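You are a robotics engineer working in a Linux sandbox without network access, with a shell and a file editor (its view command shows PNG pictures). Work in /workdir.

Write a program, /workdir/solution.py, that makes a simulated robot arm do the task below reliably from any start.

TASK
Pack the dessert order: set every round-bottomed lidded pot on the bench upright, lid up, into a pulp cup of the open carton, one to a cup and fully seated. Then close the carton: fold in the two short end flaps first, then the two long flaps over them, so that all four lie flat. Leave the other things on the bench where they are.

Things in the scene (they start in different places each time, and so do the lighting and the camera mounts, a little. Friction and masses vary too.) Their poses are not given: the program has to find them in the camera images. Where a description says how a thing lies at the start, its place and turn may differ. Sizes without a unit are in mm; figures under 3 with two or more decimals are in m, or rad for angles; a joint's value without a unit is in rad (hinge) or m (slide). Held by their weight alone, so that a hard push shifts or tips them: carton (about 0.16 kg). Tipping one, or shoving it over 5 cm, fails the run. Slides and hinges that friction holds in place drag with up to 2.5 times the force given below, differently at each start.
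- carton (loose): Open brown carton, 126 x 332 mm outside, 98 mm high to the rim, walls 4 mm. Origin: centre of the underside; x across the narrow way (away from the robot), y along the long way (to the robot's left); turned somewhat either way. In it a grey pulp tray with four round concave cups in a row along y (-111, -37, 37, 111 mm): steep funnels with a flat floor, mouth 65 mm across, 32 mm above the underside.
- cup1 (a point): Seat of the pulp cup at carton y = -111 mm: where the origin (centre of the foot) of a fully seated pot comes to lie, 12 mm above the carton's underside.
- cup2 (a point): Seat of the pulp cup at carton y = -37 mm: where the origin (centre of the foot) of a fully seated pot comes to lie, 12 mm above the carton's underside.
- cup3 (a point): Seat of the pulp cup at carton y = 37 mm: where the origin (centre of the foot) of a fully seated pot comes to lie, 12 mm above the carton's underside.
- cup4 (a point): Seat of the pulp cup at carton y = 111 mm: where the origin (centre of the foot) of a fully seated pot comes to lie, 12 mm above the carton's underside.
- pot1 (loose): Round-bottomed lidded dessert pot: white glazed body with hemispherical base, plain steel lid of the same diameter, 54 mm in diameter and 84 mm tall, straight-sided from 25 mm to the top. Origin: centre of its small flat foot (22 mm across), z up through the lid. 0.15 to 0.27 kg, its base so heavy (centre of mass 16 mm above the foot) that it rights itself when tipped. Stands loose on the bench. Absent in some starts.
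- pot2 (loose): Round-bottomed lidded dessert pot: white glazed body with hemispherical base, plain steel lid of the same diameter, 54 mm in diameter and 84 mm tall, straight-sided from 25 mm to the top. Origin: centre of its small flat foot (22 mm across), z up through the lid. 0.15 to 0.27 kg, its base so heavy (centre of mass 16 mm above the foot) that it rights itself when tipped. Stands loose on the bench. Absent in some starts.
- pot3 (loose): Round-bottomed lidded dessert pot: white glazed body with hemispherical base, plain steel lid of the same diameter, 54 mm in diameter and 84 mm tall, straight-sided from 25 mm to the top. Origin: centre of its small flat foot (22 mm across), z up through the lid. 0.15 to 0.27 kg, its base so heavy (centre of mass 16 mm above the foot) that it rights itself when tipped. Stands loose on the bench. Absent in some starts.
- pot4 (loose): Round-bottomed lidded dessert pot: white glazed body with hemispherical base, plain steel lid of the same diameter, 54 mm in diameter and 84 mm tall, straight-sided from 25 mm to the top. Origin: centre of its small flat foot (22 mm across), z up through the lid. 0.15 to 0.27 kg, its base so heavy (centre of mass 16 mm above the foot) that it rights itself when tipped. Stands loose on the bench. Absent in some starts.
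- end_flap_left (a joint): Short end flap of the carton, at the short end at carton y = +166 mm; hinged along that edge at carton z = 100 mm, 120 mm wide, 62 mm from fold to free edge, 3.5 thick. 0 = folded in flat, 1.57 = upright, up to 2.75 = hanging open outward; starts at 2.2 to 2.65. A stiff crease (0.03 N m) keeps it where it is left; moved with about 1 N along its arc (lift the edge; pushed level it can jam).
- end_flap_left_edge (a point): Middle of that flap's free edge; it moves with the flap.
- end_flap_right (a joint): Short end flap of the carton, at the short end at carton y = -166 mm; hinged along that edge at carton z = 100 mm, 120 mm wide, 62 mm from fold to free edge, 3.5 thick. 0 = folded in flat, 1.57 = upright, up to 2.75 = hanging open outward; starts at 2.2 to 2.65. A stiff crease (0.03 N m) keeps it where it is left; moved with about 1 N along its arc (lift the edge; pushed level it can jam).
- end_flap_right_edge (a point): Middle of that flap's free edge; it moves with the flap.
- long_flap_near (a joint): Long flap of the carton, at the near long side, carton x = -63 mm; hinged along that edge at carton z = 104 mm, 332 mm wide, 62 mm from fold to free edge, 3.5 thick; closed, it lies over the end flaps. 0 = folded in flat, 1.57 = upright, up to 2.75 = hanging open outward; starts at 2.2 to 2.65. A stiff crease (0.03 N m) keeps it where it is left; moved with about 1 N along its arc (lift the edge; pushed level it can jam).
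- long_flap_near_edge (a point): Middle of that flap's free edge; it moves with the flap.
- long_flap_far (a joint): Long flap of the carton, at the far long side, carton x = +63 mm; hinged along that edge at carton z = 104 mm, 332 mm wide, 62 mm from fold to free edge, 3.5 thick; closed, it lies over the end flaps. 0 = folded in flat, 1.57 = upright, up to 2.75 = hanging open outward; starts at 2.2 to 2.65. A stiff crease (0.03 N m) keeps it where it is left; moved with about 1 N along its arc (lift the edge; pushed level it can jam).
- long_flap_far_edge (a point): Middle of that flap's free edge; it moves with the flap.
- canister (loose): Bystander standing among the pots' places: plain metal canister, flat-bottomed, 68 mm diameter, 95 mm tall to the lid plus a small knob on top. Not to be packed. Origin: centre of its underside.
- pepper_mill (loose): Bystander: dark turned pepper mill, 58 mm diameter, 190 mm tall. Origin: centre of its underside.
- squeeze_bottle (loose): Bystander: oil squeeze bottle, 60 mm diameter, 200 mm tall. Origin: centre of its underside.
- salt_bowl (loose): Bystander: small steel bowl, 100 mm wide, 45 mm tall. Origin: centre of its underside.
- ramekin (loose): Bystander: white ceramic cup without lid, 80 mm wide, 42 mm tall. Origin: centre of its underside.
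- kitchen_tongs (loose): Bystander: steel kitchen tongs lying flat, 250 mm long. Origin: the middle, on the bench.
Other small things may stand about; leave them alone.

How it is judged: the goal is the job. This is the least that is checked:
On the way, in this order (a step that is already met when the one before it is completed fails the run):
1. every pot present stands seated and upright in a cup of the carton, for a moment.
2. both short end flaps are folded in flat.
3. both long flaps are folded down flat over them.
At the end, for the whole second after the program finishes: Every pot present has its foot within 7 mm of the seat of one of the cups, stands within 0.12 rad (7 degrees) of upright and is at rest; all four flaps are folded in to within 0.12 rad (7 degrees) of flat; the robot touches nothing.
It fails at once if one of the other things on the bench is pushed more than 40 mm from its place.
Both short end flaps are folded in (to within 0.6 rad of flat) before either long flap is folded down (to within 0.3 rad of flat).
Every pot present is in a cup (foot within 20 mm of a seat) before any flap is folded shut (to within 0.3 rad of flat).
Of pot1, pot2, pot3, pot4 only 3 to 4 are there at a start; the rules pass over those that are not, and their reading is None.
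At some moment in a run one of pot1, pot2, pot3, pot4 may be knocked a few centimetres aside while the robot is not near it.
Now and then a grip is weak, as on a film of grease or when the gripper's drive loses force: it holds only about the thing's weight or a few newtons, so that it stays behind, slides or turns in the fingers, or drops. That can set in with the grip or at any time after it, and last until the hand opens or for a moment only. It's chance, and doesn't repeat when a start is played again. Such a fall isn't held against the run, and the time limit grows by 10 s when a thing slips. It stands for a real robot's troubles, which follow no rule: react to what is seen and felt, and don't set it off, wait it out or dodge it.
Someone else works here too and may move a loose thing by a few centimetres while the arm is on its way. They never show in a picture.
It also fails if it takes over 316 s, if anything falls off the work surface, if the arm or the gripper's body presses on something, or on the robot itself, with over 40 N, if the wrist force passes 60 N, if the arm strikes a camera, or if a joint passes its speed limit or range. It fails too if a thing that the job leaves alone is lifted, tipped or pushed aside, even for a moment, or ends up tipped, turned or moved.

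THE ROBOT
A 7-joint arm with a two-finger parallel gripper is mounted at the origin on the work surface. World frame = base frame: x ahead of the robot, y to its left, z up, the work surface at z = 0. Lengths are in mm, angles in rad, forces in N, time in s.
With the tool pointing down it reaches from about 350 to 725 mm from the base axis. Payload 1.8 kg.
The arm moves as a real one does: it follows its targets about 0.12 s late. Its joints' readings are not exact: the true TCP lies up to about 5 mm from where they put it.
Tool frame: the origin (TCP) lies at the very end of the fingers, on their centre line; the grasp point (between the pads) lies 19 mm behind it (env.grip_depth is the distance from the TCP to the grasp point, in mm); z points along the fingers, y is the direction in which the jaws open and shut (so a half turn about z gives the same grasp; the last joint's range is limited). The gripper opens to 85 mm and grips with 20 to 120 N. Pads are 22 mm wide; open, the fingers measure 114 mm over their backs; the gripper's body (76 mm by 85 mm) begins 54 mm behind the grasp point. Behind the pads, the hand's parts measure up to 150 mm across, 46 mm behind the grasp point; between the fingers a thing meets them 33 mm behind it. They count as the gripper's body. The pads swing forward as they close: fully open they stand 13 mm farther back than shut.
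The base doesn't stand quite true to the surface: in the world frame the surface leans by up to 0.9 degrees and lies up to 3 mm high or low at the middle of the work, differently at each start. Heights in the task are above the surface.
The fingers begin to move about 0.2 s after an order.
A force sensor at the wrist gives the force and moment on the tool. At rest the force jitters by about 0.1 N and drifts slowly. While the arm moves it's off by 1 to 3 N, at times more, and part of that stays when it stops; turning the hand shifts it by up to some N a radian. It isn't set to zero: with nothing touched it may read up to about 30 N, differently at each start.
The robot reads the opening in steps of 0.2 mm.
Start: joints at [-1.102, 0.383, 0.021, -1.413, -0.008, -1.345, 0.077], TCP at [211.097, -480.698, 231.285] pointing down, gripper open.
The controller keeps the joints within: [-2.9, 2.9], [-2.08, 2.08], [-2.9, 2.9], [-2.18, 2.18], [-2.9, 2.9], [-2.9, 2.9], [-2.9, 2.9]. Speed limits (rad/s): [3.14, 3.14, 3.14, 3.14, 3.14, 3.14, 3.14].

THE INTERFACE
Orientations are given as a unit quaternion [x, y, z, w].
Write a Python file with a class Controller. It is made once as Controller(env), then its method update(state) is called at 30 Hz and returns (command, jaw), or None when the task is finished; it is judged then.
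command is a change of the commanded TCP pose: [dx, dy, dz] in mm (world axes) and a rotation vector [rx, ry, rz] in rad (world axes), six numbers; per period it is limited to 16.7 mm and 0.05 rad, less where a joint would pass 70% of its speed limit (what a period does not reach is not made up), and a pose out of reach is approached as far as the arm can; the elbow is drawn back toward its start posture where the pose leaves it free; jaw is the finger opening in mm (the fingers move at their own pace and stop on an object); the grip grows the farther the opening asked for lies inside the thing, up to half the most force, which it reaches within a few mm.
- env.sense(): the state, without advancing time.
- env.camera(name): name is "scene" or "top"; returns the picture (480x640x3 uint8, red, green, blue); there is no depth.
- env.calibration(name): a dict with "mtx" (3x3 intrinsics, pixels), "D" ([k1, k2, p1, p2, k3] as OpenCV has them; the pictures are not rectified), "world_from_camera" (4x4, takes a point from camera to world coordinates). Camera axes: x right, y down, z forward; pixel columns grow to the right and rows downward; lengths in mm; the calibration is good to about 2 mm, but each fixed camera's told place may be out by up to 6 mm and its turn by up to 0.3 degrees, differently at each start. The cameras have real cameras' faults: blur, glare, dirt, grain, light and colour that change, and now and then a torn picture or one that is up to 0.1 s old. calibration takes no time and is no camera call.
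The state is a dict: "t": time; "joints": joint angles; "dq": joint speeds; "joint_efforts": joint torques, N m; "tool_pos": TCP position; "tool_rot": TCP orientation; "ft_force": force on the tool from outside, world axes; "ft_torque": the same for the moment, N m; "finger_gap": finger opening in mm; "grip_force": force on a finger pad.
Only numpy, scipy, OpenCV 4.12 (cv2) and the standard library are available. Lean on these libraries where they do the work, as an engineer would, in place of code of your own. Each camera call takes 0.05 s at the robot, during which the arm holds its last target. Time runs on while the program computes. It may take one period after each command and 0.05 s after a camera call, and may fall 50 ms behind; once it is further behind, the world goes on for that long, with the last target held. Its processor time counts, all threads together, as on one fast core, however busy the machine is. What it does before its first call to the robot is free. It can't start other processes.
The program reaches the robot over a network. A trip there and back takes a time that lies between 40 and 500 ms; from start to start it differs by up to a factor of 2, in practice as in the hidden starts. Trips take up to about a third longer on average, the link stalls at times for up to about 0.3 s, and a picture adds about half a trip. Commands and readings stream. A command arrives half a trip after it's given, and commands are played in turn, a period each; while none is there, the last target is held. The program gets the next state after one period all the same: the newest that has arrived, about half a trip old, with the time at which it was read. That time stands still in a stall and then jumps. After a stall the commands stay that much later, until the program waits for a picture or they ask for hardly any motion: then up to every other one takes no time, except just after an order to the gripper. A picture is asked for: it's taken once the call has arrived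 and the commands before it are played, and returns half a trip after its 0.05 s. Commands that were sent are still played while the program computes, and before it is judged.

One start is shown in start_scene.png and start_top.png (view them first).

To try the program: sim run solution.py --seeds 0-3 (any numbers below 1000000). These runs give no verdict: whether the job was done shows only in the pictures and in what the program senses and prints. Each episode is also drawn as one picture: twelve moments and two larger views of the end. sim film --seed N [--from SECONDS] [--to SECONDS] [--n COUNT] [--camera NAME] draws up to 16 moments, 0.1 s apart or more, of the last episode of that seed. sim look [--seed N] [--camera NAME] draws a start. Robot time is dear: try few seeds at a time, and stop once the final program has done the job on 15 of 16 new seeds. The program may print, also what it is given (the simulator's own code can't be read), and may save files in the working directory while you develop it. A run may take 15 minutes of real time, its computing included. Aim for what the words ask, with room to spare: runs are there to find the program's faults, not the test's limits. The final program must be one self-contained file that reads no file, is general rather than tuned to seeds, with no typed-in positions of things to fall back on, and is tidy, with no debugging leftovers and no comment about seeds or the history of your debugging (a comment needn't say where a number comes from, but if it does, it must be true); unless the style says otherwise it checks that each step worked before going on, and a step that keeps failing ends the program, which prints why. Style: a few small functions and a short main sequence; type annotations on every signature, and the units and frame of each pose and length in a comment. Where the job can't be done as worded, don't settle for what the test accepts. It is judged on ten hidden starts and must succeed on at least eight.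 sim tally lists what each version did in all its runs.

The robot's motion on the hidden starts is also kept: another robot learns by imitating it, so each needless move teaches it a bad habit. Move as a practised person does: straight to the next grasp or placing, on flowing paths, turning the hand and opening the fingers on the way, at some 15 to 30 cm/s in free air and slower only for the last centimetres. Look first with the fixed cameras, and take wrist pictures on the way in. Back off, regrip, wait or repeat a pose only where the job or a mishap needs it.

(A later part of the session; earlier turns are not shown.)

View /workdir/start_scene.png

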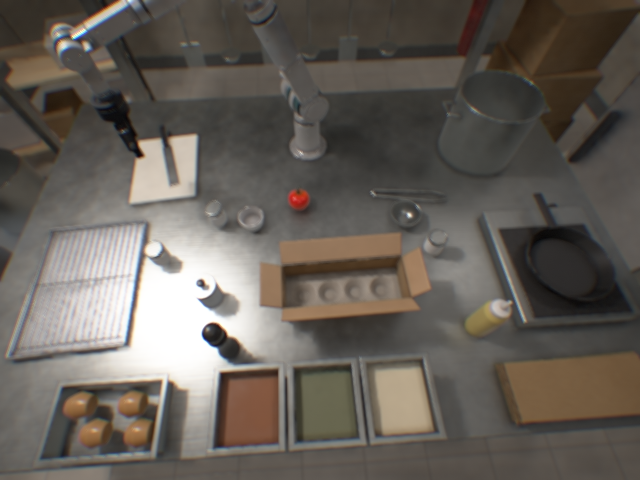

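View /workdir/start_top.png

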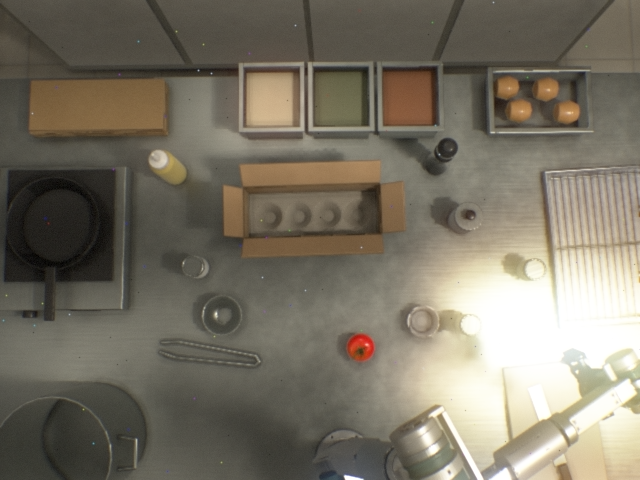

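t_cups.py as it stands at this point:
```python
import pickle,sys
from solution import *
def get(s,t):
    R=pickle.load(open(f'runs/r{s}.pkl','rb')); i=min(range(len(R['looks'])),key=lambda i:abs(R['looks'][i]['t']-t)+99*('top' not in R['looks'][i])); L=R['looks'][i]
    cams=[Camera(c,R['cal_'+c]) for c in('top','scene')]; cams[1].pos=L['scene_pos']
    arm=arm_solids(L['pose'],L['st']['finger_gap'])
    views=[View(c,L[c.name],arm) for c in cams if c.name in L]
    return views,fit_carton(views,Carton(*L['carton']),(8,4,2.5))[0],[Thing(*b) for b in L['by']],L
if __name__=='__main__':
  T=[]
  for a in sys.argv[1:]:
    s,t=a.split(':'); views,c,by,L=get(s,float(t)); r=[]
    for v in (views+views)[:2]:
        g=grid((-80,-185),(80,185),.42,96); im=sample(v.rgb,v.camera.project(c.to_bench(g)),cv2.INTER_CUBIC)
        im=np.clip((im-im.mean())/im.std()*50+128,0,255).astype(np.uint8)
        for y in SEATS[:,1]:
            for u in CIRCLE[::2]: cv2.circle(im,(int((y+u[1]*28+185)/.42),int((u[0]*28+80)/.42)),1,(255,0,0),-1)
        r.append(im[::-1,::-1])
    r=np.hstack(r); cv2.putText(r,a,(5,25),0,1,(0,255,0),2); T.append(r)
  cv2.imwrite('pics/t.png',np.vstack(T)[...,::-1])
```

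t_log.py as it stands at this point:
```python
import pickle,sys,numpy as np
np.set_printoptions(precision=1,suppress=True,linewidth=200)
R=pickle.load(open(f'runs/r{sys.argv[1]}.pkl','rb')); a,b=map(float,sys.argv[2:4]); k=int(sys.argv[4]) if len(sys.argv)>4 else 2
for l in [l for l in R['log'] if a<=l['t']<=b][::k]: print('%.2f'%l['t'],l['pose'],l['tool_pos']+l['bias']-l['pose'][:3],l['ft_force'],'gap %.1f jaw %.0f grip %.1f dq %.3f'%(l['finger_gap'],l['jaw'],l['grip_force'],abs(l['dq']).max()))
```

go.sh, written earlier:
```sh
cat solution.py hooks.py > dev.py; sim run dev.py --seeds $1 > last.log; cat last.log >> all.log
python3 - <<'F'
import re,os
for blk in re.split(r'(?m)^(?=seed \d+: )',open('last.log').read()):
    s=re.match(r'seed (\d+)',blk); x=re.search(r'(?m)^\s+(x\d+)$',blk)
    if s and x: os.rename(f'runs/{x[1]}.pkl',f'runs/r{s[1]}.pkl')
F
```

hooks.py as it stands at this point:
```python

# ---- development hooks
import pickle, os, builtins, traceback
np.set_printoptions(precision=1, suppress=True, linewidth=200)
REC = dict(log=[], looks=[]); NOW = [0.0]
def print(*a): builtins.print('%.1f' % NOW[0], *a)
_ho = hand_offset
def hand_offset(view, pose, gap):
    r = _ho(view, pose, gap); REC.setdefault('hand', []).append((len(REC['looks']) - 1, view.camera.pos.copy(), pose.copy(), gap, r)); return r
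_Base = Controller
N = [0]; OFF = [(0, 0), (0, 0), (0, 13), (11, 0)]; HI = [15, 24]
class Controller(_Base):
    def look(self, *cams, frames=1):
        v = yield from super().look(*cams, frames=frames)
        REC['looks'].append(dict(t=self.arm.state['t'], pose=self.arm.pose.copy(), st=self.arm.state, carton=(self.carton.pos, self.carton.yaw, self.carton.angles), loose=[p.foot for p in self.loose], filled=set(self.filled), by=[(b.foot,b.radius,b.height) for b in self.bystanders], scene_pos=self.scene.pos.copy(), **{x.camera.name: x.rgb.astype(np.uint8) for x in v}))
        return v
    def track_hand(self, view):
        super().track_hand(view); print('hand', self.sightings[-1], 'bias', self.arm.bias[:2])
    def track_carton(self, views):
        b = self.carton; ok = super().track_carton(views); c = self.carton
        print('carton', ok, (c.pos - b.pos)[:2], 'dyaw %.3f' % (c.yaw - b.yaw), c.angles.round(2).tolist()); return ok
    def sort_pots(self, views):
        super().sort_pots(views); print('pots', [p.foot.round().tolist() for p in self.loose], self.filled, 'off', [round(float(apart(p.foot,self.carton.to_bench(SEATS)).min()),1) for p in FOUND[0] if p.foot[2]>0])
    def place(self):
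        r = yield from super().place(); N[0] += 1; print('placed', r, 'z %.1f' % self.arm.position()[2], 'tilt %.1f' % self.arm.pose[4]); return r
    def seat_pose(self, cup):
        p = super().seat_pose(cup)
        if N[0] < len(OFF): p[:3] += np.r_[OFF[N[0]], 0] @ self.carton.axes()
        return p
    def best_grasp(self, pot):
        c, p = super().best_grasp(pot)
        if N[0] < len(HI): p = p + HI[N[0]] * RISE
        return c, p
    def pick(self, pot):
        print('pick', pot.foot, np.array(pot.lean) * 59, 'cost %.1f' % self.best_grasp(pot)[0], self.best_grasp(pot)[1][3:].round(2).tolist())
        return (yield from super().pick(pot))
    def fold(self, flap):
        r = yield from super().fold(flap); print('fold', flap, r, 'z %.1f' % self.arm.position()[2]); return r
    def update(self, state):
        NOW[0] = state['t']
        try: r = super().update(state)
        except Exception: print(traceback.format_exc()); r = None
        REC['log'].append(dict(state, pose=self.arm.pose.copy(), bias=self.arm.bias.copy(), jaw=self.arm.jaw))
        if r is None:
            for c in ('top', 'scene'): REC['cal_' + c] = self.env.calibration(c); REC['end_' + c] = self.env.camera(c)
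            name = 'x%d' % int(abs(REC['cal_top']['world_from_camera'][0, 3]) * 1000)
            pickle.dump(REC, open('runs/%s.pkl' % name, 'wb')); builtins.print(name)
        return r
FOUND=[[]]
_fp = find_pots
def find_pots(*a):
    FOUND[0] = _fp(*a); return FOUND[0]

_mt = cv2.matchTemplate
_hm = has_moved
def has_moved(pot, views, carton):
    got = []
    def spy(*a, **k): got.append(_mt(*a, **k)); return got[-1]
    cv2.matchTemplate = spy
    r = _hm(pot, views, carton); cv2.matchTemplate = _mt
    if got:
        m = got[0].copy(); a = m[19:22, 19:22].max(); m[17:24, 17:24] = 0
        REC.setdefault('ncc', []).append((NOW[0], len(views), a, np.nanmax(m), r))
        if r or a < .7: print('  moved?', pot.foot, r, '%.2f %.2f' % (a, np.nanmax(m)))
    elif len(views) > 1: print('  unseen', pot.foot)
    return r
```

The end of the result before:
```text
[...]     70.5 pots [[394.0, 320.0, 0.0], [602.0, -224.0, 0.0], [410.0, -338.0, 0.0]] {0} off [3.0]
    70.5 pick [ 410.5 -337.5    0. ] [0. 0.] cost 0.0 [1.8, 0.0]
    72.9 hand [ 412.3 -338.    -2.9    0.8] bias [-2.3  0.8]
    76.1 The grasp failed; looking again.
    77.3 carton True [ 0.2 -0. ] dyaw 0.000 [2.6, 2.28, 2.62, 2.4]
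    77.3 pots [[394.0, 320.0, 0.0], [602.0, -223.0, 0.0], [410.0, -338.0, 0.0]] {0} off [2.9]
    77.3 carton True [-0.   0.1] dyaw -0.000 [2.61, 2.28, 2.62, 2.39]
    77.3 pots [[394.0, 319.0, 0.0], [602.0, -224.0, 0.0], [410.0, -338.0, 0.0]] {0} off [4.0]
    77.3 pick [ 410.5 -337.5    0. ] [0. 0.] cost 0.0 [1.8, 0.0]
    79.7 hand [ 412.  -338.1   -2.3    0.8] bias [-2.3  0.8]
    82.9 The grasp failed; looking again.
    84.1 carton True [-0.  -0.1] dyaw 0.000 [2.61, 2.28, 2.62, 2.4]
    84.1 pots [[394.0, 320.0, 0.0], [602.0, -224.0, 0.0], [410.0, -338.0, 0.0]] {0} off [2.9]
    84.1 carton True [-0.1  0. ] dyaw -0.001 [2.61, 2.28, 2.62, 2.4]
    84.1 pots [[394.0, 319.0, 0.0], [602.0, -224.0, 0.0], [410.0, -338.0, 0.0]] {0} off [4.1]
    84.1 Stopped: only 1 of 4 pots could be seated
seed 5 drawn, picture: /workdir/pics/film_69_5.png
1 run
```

```bash
cd /workdir && python3 - <<'F'
s=open('hooks.py').read()
s=s.replace("OFF = [(0, 0), (0, 0), (0, 13), (11, 0)]; HI = [15, 24]","OFF = [(0, 14), (-9, 0), (0, -15), (7, 13)]; HI = []")
s=s.replace("            name = 'x%d'","""            while sum(('top' in l) + ('scene' in l) for l in REC['looks']) > 50:
                l = next(l for l in REC['looks'][4:] if 'top' in l or 'scene' in l); l.pop('top', 0); l.pop('scene', 0)
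            name = 'x%d'""")
open('hooks.py','w').write(s)
F
ls -la runs; bash go.sh 8; cat last.log
```

```text
total 271224
drwxr-xr-x 2 agent agent     4096 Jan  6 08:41 .
drwxr-xr-x 5 agent agent     4096 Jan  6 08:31 ..
-rw-r--r-- 1 agent agent 22496291 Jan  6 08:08 r0.pkl
-rw-r--r-- 1 agent agent 65286606 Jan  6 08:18 r1.pkl
-rw-r--r-- 1 agent agent 26976829 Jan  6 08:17 r2.pkl
-rw-r--r-- 1 agent agent 66866258 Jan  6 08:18 r3.pkl
-rw-r--r-- 1 agent agent 28967317 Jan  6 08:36 r4.pkl
-rw-r--r-- 1 agent agent 67108864 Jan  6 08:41 x375112.pkl
seed 8: ran (93.93 s, 7.6 s of it while the program computed)
  peaks (forces smoothed over 0.04 s; joint_speed as a share of its limit): {'wrist_N': 14.32, 'joint_speed': 0.55}; upsets: ['pot1 was moved 16 mm at 3.5 s', 'pot4 knocked at 16.1 s']
  printed:
    0.0 hand [ 215.6 -479.5   -2.6   -6.9] bias [-2.5 -6.7]
    0.0 pots [[586.0, -241.0, 0.0], [492.0, -474.0, 0.0], [446.0, -372.0, 0.0], [353.0, 356.0, 0.0]] set() off []
    0.0 pick [ 492.  -474.5    0. ] [0. 0.] cost 0.0 [2.26, 0.0]
    2.5 hand [ 488.7 -469.4    0.3   -5.3] bias [-0.7 -5.7]
    7.5 hand [581.2 115.3   5.5  -0.7] bias [ 1.7 -1.2]
    7.5 carton True [-0.3  0.3] dyaw -0.001 [2.34, 2.43, 2.47, 2.49]
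    10.0   moved? [ 446.5 -371.5    0. ] True -0.13 0.80
    10.0 A pot has moved; looking again.
    11.0 carton True [-7.8  9.1] dyaw -0.004 [2.33, 2.44, 2.47, 2.5]
    11.0 pots [[586.0, -240.0, 0.0], [455.0, -355.0, 0.0], [352.0, 358.0, 0.0]] {0} off []
    11.0 carton True [-0.1 -0. ] dyaw 0.000 [2.33, 2.44, 2.47, 2.51]
    11.0 pots [[586.0, -240.0, 0.0], [455.0, -355.0, 0.0], [352.0, 358.0, 0.0]] {0} off []
    11.0 placed True z 199.9 tilt 0.0
    11.0 pick [ 586.5 -240.     0. ] [0. 0.] cost 0.0 [2.26, 0.0]
    14.5 hand [ 585.  -237.3    1.1   -6.9] bias [ 1.2 -4.4]
    18.9 hand [524.2 160.1   5.2   1.2] bias [ 4.4 -0.2]
    18.9 carton True [ 2.2 11.2] dyaw 0.054 [2.35, 2.42, 2.47, 2.48]
    21.8 placed True z 71.5 tilt 0.0
    21.8 pick [ 455.  -355.5    0. ] [0. 0.] cost 1.0 [4.93, 0.0]
    24.9 hand [ 452.  -353.9    0.3   -7.4] bias [ 0.6 -5. ]
    30.5 hand [495.  224.9   4.6   0.6] bias [4.4 0.4]
    30.5 carton True [-1.3 -1.1] dyaw -0.009 [2.37, 2.41, 2.48, 2.48]
    32.5 placed True z 80.7 tilt 0.0
    32.5 Raising the left end flap to get at a pot.
    37.0 carton True [ 0.7 -3.1] dyaw 0.005 [1.62, 2.44, 2.47, 2.5]
    37.0 pots [[354.0, 356.0, 0.0], [472.0, 240.0, 12.0]] {0, 1} off [0.0, 1.4, 19.7]
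    37.0 carton True [-0.1 -0. ] dyaw 0.000 [1.62, 2.44, 2.46, 2.5]
    37.0 pots [[353.0, 358.0, 0.0], [473.0, 240.0, 12.0]] {0, 1} off [0.0, 1.5, 18.9]
    37.0 pick [472.5 240.5  12. ] [-13.9  12.9] cost 13.7 [4.4, -0.14]
    39.7 hand [476.1 235.    3.1  -1.7] bias [ 3.8 -0.3]
    42.0 placed False z 71.8 tilt -0.1
    42.0 Lost the pot; looking for it.
    43.0 carton True [ 5.6 -2.6] dyaw -0.006 [1.63, 2.44, 2.47, 2.5]
    43.0 pots [[466.0, 235.0, 12.0]] {0, 1} off [1.4, 1.0, 27.9]
    43.0 carton True [-0.1 -0.1] dyaw -0.000 [1.63, 2.44, 2.47, 2.51]
    43.0 pots [[348.0, 362.0, 0.0], [467.0, 235.0, 12.0]] {0, 1} off [2.0, 1.4, 26.9]
    43.0 carton True [0.1 0.1] dyaw -0.000 [1.63, 2.44, 2.47, 2.5]
    43.0 pots [[350.0, 360.0, 0.0], [467.0, 235.0, 12.0]] {0, 1} off [2.0, 0.0, 27.0]
    43.0 carton True [-0.1 -0.1] dyaw 0.000 [1.63, 2.44, 2.47, 2.51]
    43.0 pots [[348.0, 362.0, 0.0], [467.0, 235.0, 12.0]] {0, 1} off [2.1, 0.6, 26.9]
    43.0 carton True [ 0.1 -0.1] dyaw 0.000 [1.63, 2.44, 2.47, 2.51]
    43.0 pots [[352.0, 360.0, 0.0], [467.0, 235.0, 12.0]] {0, 1} off [2.2, 1.0, 27.0]
    43.0 carton True [-0.1  0.1] dyaw -0.000 [1.63, 2.44, 2.47, 2.51]
    43.0 pots [[348.0, 362.0, 0.0], [467.0, 235.0, 12.0]] {0, 1} off [2.1, 0.6, 26.9]
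    43.0 carton True [-0.1  0. ] dyaw 0.000 [1.63, 2.44, 2.47, 2.51]
    43.0 pots [[350.0, 360.0, 0.0], [467.0, 235.0, 12.0]] {0, 1} off [1.4, 1.0, 26.8]
    43.0 carton True [0.1 0. ] dyaw -0.000 [1.63, 2.44, 2.47, 2.51]
    43.0 pots [[468.0, 235.0, 12.0]] {0, 1} off [2.2, 0.0, 26.0]
    43.0 carton True [-0.  -0.1] dyaw 0.000 [1.63, 2.44, 2.47, 2.51]
    43.0 pots [[352.0, 358.0, 0.0], [467.0, 235.0, 12.0]] {0, 1} off [1.4, 0.0, 26.9]
    43.0 carton True [0.1 0. ] dyaw -0.000 [1.63, 2.44, 2.47, 2.5]
    43.0 pots [[350.0, 361.0, 0.0], [467.0, 235.0, 12.0]] {0, 1} off [2.1, 1.0, 26.9]
    43.0 carton True [-0.  -0.1] dyaw -0.000 [1.63, 2.43, 2.47, 2.51]
    43.0 pots [[352.0, 360.0, 0.0], [467.0, 235.0, 12.0]] {0, 1} off [2.0, 1.0, 26.9]
    43.0 carton True [0.1 0.1] dyaw -0.000 [1.63, 2.44, 2.47, 2.51]
    43.0 pots [[351.0, 360.0, 0.0], [467.0, 235.0, 12.0]] {0, 1} off [1.4, 1.0, 27.0]
    43.0 pick [467.  234.8  12. ] [-25.2   9.7] cost 12.8 [3.7, 0.28]
    53.2 hand [475.6 230.2  -0.3  -1.8] bias [ 3.4 -1.3]
    55.5 placed False z 72.4 tilt -0.3
    55.5 Lost the pot; looking for it.
    56.6 carton True [ 4.9 -5.2] dyaw 0.000 [1.62, 2.44, 2.46, 2.51]
    56.6 pots [[472.0, 228.0, 12.0], [351.0, 360.0, 0.0]] {0, 1} off [0.0, 0.0, 25.8]
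    56.6 carton True [-0.  -0.1] dyaw 0.000 [1.62, 2.44, 2.46, 2.51]
    56.6 pots [[472.0, 228.0, 12.0], [351.0, 360.0, 0.0]] {0, 1} off [0.0, 0.0, 26.0]
    56.6 pick [472.4 228.3  12. ] [-24.6   8.5] cost 13.4 [3.7, 0.28]
    59.1 hand [482.  224.7   0.6  -3.5] bias [ 2.8 -1.8]
    61.4 placed False z 69.4 tilt -0.3
    61.4 Lost the pot; looking for it.
    62.4 carton True [ 5.8 -5.1] dyaw -0.004 [1.63, 2.43, 2.46, 2.5]
    62.4 pots [[477.0, 224.0, 12.0], [351.0, 360.0, 0.0]] {0, 1} off [1.4, 0.9, 27.3]
    62.4 carton True [ 0.  -0.2] dyaw 0.000 [1.63, 2.43, 2.46, 2.51]
    62.4 pots [[477.0, 224.0, 12.0], [351.0, 360.0, 0.0]] {0, 1} off [1.4, 1.0, 27.4]
    62.4 pick [477.4 224.4  12. ] [-25.6   9.8] cost 12.6 [3.69, 0.29]
    64.8 hand [486.8 222.5   0.   -1.9] bias [ 1.2 -1.8]
    67.0 placed False z 70.5 tilt -0.3
    67.0 Lost the pot; looking for it.
    68.1 carton True [ 7.3 -7. ] dyaw -0.004 [1.62, 2.43, 2.46, 2.51]
    68.1 pots [[488.0, 222.0, 12.0], [351.0, 360.0, 0.0]] {0, 1} off [0.6, 1.1, 26.5]
    68.1 carton True [ 0. -0.] dyaw -0.000 [1.62, 2.43, 2.46, 2.51]
    68.1 pots [[487.0, 223.0, 12.0], [351.0, 360.0, 0.0]] {0, 1} off [1.0, 1.0, 27.9]
    68.1 pick [487.3 223.4  12. ] [-23.1  15.7] cost 12.7 [3.69, 0.2]
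    70.5 hand [497.  219.    1.9  -0.3] bias [ 1.7 -1.6]
    72.6 placed False z 70.4 tilt -0.2
    72.6 Lost the pot; looking for it.
    73.6 carton True [ 5.8 -7.4] dyaw -0.002 [1.63, 2.43, 2.47, 2.5]
    73.6 pots [[488.0, 212.0, 12.0], [351.0, 360.0, 0.0]] {0, 1} off [0.6, 0.8, 30.3]
    73.6 carton True [0.1 0. ] dyaw -0.001 [1.62, 2.43, 2.47, 2.5]
    73.6 pots [[488.0, 212.0, 12.0], [351.0, 360.0, 0.0]] {0, 1} off [1.0, 0.6, 30.3]
    73.6 pick [488.3 212.   12. ] [-27.2  11.3] cost 11.5 [3.68, 0.3]
    75.9 hand [499.5 210.2   0.3  -3.7] bias [ 1.2 -1.9]
    78.0 placed False z 70.6 tilt -0.3
    78.0 Lost the pot; looking for it.
    79.1 carton True [ 5.7 -5.7] dyaw -0.004 [1.63, 2.43, 2.46, 2.5]
    79.1 pots [[494.0, 206.0, 12.0], [351.0, 360.0, 0.0]] {0, 1} off [0.0, 1.0, 30.1]
    79.1 carton True [ 0.2 -0.1] dyaw -0.000 [1.63, 2.43, 2.47, 2.5]
    79.1 pots [[495.0, 207.0, 12.0], [351.0, 360.0, 0.0]] {0, 1} off [0.5, 1.1, 29.7]
    79.1 pick [495.3 207.   12. ] [-26.8  12.3] cost 11.2 [3.68, 0.29]
    81.5 hand [507.9 202.4  -0.2  -1.9] bias [ 1.  -1.9]
    83.6 placed False z 70.3 tilt -0.3
    83.6 Lost the pot; looking for it.
    84.7 carton True [ 3.3 -3.4] dyaw -0.003 [1.62, 2.42, 2.47, 2.5]
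    84.7 pots [[502.0, 204.0, 12.0], [351.0, 360.0, 0.0]] {0, 1} off [0.7, 1.4, 27.0]
    84.7 carton True [-0.  -0.1] dyaw 0.000 [1.63, 2.42, 2.46, 2.5]
    84.7 pots [[499.0, 200.0, 12.0], [351.0, 360.0, 0.0]] {0, 1} off [1.0, 1.4, 28.2]
    84.7 carton True [-0. -0.] dyaw -0.000 [1.62, 2.42, 2.46, 2.5]
    84.7 pots [[499.0, 200.0, 12.0], [351.0, 360.0, 0.0]] {0, 1} off [0.8, 1.0, 28.2]
    84.7 pick [498.7 199.6  12. ] [-27.    8.4] cost 13.0 [3.68, 0.33]
    87.6 hand [510.4 200.2   1.   -4. ] bias [ 1.  -2.1]
    89.5 placed False z 66.5 tilt -0.3
    89.5 Lost the pot; looking for it.
    90.9 carton True [ 9.1 -8.2] dyaw -0.005 [1.63, 2.42, 2.47, 2.51]
    90.9 pots [[506.0, 195.0, 12.0], [351.0, 360.0, 0.0]] {0, 1} off [1.4, 1.0, 31.0]
    90.9 carton True [ 0.2 -0.1] dyaw -0.001 [1.63, 2.42, 2.46, 2.5]
    90.9 pots [[507.0, 197.0, 12.0], [351.0, 360.0, 0.0]] {0, 1} off [1.4, 1.6, 31.1]
    90.9 Stopped: only 2 of 4 pots could be seated
    x404790
seed 8 drawn, picture: /workdir/pics/film_70_8.png
1 run
```

```bash
cd /workdir && rm runs/x375112.pkl; OMP_NUM_THREADS=1 python3 t_cups.py 8:36.9 8:43.5 8:56.6 8:90.9; python3 t_log.py 8 31.5 32.6 2; python3 t_log.py 8 40.6 42.2 2;  python3 t_log.py 8 54.2 55.6 2; sim film --seed 8 --from 39.5 --to 43 --n 8 --camera scene
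```

View /workdir/pics/t.png

```text
31.52 [496.  219.6 121.5  -0.8   0. ] [ 1.9  0.9 35. ] [1.8 0.4 2.5] gap 53.3 jaw 53 grip 22.2 dq 0.385
31.58 [496.  219.6 112.1  -0.8   0. ] [ 1.8  1.  33.8] [3.2 0.6 4.4] gap 53.3 jaw 53 grip 22.2 dq 0.386
31.64 [496.  219.6 103.8  -0.8   0. ] [ 1.7  1.1 32.8] [1.6 0.9 1.9] gap 53.3 jaw 53 grip 22.2 dq 0.379
31.71 [496.  219.6  96.8  -0.8   0. ] [ 1.8  1.  29.4] [0.3 0.3 3.6] gap 53.3 jaw 53 grip 22.2 dq 0.363
31.77 [496.  219.6  90.5  -0.8   0. ] [ 1.7  1.5 26.2] [ 0.  -0.1  2.9] gap 53.3 jaw 53 grip 22.2 dq 0.334
31.85 [496.  219.6  84.7  -0.8   0. ] [ 1.3  1.6 22.2] [0.5 1.3 3. ] gap 53.3 jaw 53 grip 22.2 dq 0.288
31.91 [496.  219.6  79.6  -0.8   0. ] [ 1.5  1.3 20.7] [ 0.6 -0.1  2.4] gap 53.3 jaw 53 grip 22.2 dq 0.260
31.98 [496.  219.6  75.9  -0.8   0. ] [ 1.3  1.3 17.6] [0.1 1.5 2.4] gap 53.3 jaw 53 grip 22.2 dq 0.232
32.04 [496.  219.6  73.8  -0.8   0. ] [ 1.3  1.3 13.4] [ 0.6 -0.   3. ] gap 53.3 jaw 53 grip 22.2 dq 0.204
32.12 [497.1 221.4  83.7  -0.8   0. ] [ 0.  0. -1.] [-2.   0.1 12. ] gap 53.3 jaw 53 grip 23.1 dq 0.137
32.17 [497.1 221.4  83.7  -0.8   0. ] [-1.1  3.5 -4.5] [-1.8  2.7  9. ] gap 53.3 jaw 66 grip 22.8 dq 0.168
32.25 [497.1 221.4  83.7  -0.8   0. ] [-2.9  5.8 -7.3] [-1.8  3.7  8.1] gap 53.3 jaw 66 grip 22.8 dq 0.049
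32.32 [497.1 221.4  83.7  -0.8   0. ] [-2.6  3.8 -6.6] [-0.1  1.5  3.4] gap 53.3 jaw 66 grip 22.3 dq 0.124
32.38 [497.1 221.4  83.7  -0.8   0. ] [-1.7  0.1 -4.9] [-0.4  0.7  5.5] gap 53.3 jaw 66 grip 22.3 dq 0.121
32.45 [497.1 221.4  83.7  -0.8   0. ] [-0.5 -2.4 -3.9] [-0.2  0.2  4.4] gap 56.8 jaw 66 grip 0.0 dq 0.265
32.52 [497.1 221.4  84.9  -0.8   0. ] [ 2.5 -4.2 -3.5] [0.7 0.2 4.8] gap 65.3 jaw 66 grip 0.0 dq 0.149
32.58 [497.1 221.4  89.3  -0.8   0. ] [ 3.4 -4.9 -7.5] [0.8 0.5 4. ] gap 65.9 jaw 66 grip 0.0 dq 0.060
40.62 [479.6 233.9 131.3  -1.9  -0.1] [ 0.1  0.  37. ] [-0.5 -0.2  5.3] gap 73.9 jaw 74 grip 0.0 dq 0.353
40.69 [479.6 233.9 121.   -1.9  -0.1] [ 0.3 -0.6 35.8] [0.8 0.7 5. ] gap 73.9 jaw 74 grip 0.0 dq 0.376
40.76 [479.6 233.9 111.6  -1.9  -0.1] [ 0.2 -0.6 34.7] [1.1 2.4 3.8] gap 73.9 jaw 74 grip 0.0 dq 0.355
40.83 [479.6 233.9 103.4  -1.9  -0.1] [ 0.  -0.6 32.9] [ 1.3 -0.   5.1] gap 73.9 jaw 74 grip 0.0 dq 0.347
40.89 [479.6 233.9  96.4  -1.9  -0.1] [ 0.2 -0.6 30.2] [-0.4  2.   5.3] gap 73.9 jaw 74 grip 0.0 dq 0.336
40.96 [479.6 233.9  90.2  -1.9  -0.1] [-0.  -0.4 27. ] [-1.9  1.8  4.1] gap 73.9 jaw 74 grip 0.0 dq 0.307
41.02 [479.6 233.9  84.2  -1.9  -0.1] [ 0.  -0.5 25.6] [-0.5  2.   4.5] gap 73.9 jaw 74 grip 0.0 dq 0.278
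41.08 [479.6 233.9  78.3  -1.9  -0.1] [ 0.1 -0.5 23.7] [-1.2  0.8  5.5] gap 73.9 jaw 74 grip 0.0 dq 0.242
41.15 [479.6 233.9  73.1  -1.9  -0.1] [ 0.1 -0.6 21.9] [-1.3  1.4  4.6] gap 73.9 jaw 74 grip 0.0 dq 0.221
41.23 [479.6 233.9  69.2  -1.9  -0.1] [ 0.2 -0.6 18.4] [-0.2  1.   4. ] gap 73.9 jaw 53 grip 0.0 dq 0.207
41.28 [479.6 233.9  67.   -1.9  -0.1] [ 0.2 -0.7 15.2] [-1.6  1.4  4. ] gap 73.9 jaw 53 grip 0.0 dq 0.193
41.36 [479.6 233.9  66.1  -1.9  -0.1] [ 0.  -0.7  9.8] [-1.5  1.1  4.9] gap 73.9 jaw 53 grip 0.0 dq 0.156
41.42 [479.6 233.9  66.   -1.9  -0.1] [-0.  -0.8  5.8] [-1.2  1.8  4.9] gap 73.9 jaw 53 grip 0.0 dq 0.109
41.49 [479.6 233.9  66.   -1.9  -0.1] [-2.6 -0.1  3.5] [-3.   1.9 10.5] gap 70.6 jaw 53 grip 1.8 dq 0.382
41.56 [479.6 233.9  66.   -1.9  -0.1] [-6.8  5.2  1.4] [-6.7  4.  11.3] gap 61.1 jaw 53 grip 3.8 dq 0.093
41.62 [479.6 233.9  66.4  -1.9  -0.1] [-5.8  5.6  1.7] [-8.2  4.5 19.7] gap 53.4 jaw 53 grip 9.6 dq 0.301
41.69 [479.6 233.9  68.9  -1.9  -0.1] [-4.2  4.5 -0.9] [-5.3  4.  16.3] gap 53.1 jaw 53 grip 9.7 dq 0.043
41.76 [479.6 233.9  75.6  -1.9  -0.1] [-4.   4.5 -7.7] [-5.7  4.5 16.9] gap 53.1 jaw 53 grip 10.1 dq 0.030
41.83 [479.6 233.9  87.5  -1.9  -0.1] [ -3.9   4.7 -19.7] [-5.9  4.2 17.4] gap 53.1 jaw 53 grip 10.5 dq 0.031
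41.89 [479.6 233.9 103.7  -1.9  -0.1] [ -4.2   3.8 -35.2] [-3.5  3.1  9.5] gap 53.1 jaw 53 grip 7.3 dq 0.089
41.96 [479.6 233.9 113.1  -1.9  -0.1] [ -3.5   0.4 -41.3] [0.4 2.2 4. ] gap 53.0 jaw 66 grip 0.2 dq 0.265
42.02 [479.6 234.2 115.5  -1.9  -0.1] [ -1.2  -4.1 -32.6] [-0.3  2.5  3.2] gap 53.0 jaw 66 grip 0.0 dq 0.431
42.09 [479.6 236.2 121.2  -1.9  -0.1] [  0.1  -7.3 -24.2] [-1.8  1.2  5.6] gap 53.0 jaw 66 grip 0.0 dq 0.389
42.16 [479.6 241.4 130.5  -1.9  -0.1] [  2.8 -15.  -23.1] [0.1 0.9 6.3] gap 53.0 jaw 66 grip 0.0 dq 0.224
54.22 [479.8 229.8 121.9   0.6  -0.3] [ 0.2  0.7 33.8] [3.6 1.3 5.9] gap 73.9 jaw 74 grip 0.0 dq 0.417
54.27 [479.8 229.8 112.4   0.6  -0.3] [ 0.3  0.7 34. ] [3.4 0.1 4.9] gap 73.9 jaw 74 grip 0.0 dq 0.426
54.34 [479.8 229.8 104.1   0.6  -0.3] [ 0.4  0.7 31.7] [ 0.6 -0.7  6.3] gap 73.9 jaw 74 grip 0.0 dq 0.420
54.42 [479.8 229.8  97.    0.6  -0.3] [ 0.3  0.7 27.2] [2.1 2.  5. ] gap 73.9 jaw 74 grip 0.0 dq 0.395
54.48 [479.8 229.8  90.8   0.6  -0.3] [ 0.2  0.7 23.9] [1.6 1.7 5. ] gap 73.9 jaw 74 grip 0.0 dq 0.356
54.55 [479.8 229.8  84.8   0.6  -0.3] [ 0.2  0.7 21.6] [0.7 0.8 3.9] gap 73.9 jaw 74 grip 0.0 dq 0.313
54.62 [479.8 229.8  78.9   0.6  -0.3] [ 0.3  0.6 20.2] [2.9 0.7 4.4] gap 73.9 jaw 74 grip 0.0 dq 0.279
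54.68 [479.8 229.8  73.5   0.6  -0.3] [ 0.5  0.5 18.9] [2.2 1.2 4.1] gap 73.9 jaw 74 grip 0.0 dq 0.254
54.74 [479.8 229.8  69.5   0.6  -0.3] [ 0.6  0.3 17.4] [2.3 1.6 5.6] gap 73.9 jaw 53 grip 0.0 dq 0.245
54.82 [479.8 229.8  67.1   0.6  -0.3] [ 0.6  0.1 12.9] [1.8 2.2 5.7] gap 73.9 jaw 53 grip 0.0 dq 0.220
54.88 [479.8 229.8  66.2   0.6  -0.3] [0.4 0.1 8.6] [1.8 1.2 6.3] gap 73.9 jaw 53 grip 0.0 dq 0.182
54.95 [479.8 229.8  66.    0.6  -0.3] [0.3 0.  4.6] [1.6 0.9 5.4] gap 73.9 jaw 53 grip 0.0 dq 0.127
55.02 [479.8 229.8  66.    0.6  -0.3] [ 0.3 -0.   2.1] [1.7 0.6 5.4] gap 69.4 jaw 53 grip 0.0 dq 0.074
55.08 [479.8 229.8  66.    0.6  -0.3] [-1.6  4.1  1.2] [-1.4  3.9 11.1] gap 59.8 jaw 53 grip 3.2 dq 0.280
55.14 [479.8 229.8  66.4   0.6  -0.3] [-1.9  5.4  0.5] [-1.6  2.6  9.4] gap 53.4 jaw 53 grip 7.3 dq 0.206
55.22 [479.8 229.8  68.9   0.6  -0.3] [-0.6  2.9 -2.2] [-0.5  2.8  9.1] gap 53.1 jaw 53 grip 8.4 dq 0.162
55.28 [479.8 229.8  75.6   0.6  -0.3] [-0.8  2.6 -9.1] [-0.7  3.8 10.9] gap 53.1 jaw 53 grip 8.9 dq 0.112
55.35 [479.8 229.8  87.5   0.6  -0.3] [ -1.2   2.3 -21.1] [-0.5  4.3 11.1] gap 53.1 jaw 53 grip 8.8 dq 0.080
55.42 [479.8 229.8 103.7   0.6  -0.3] [ -2.5   1.1 -36.8] [-0.2  4.8  6.5] gap 53.0 jaw 53 grip 4.4 dq 0.235
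55.48 [479.8 229.8 113.1   0.6  -0.3] [ -2.1  -2.8 -40.7] [2.3 1.7 4.6] gap 53.0 jaw 66 grip 0.0 dq 0.375
55.55 [479.8 230.1 115.5   0.6  -0.3] [ -0.4  -6.9 -31.9] [2.6 1.2 3.2] gap 53.0 jaw 66 grip 0.0 dq 0.544
picture: /workdir/pics/part_1_8.png
```

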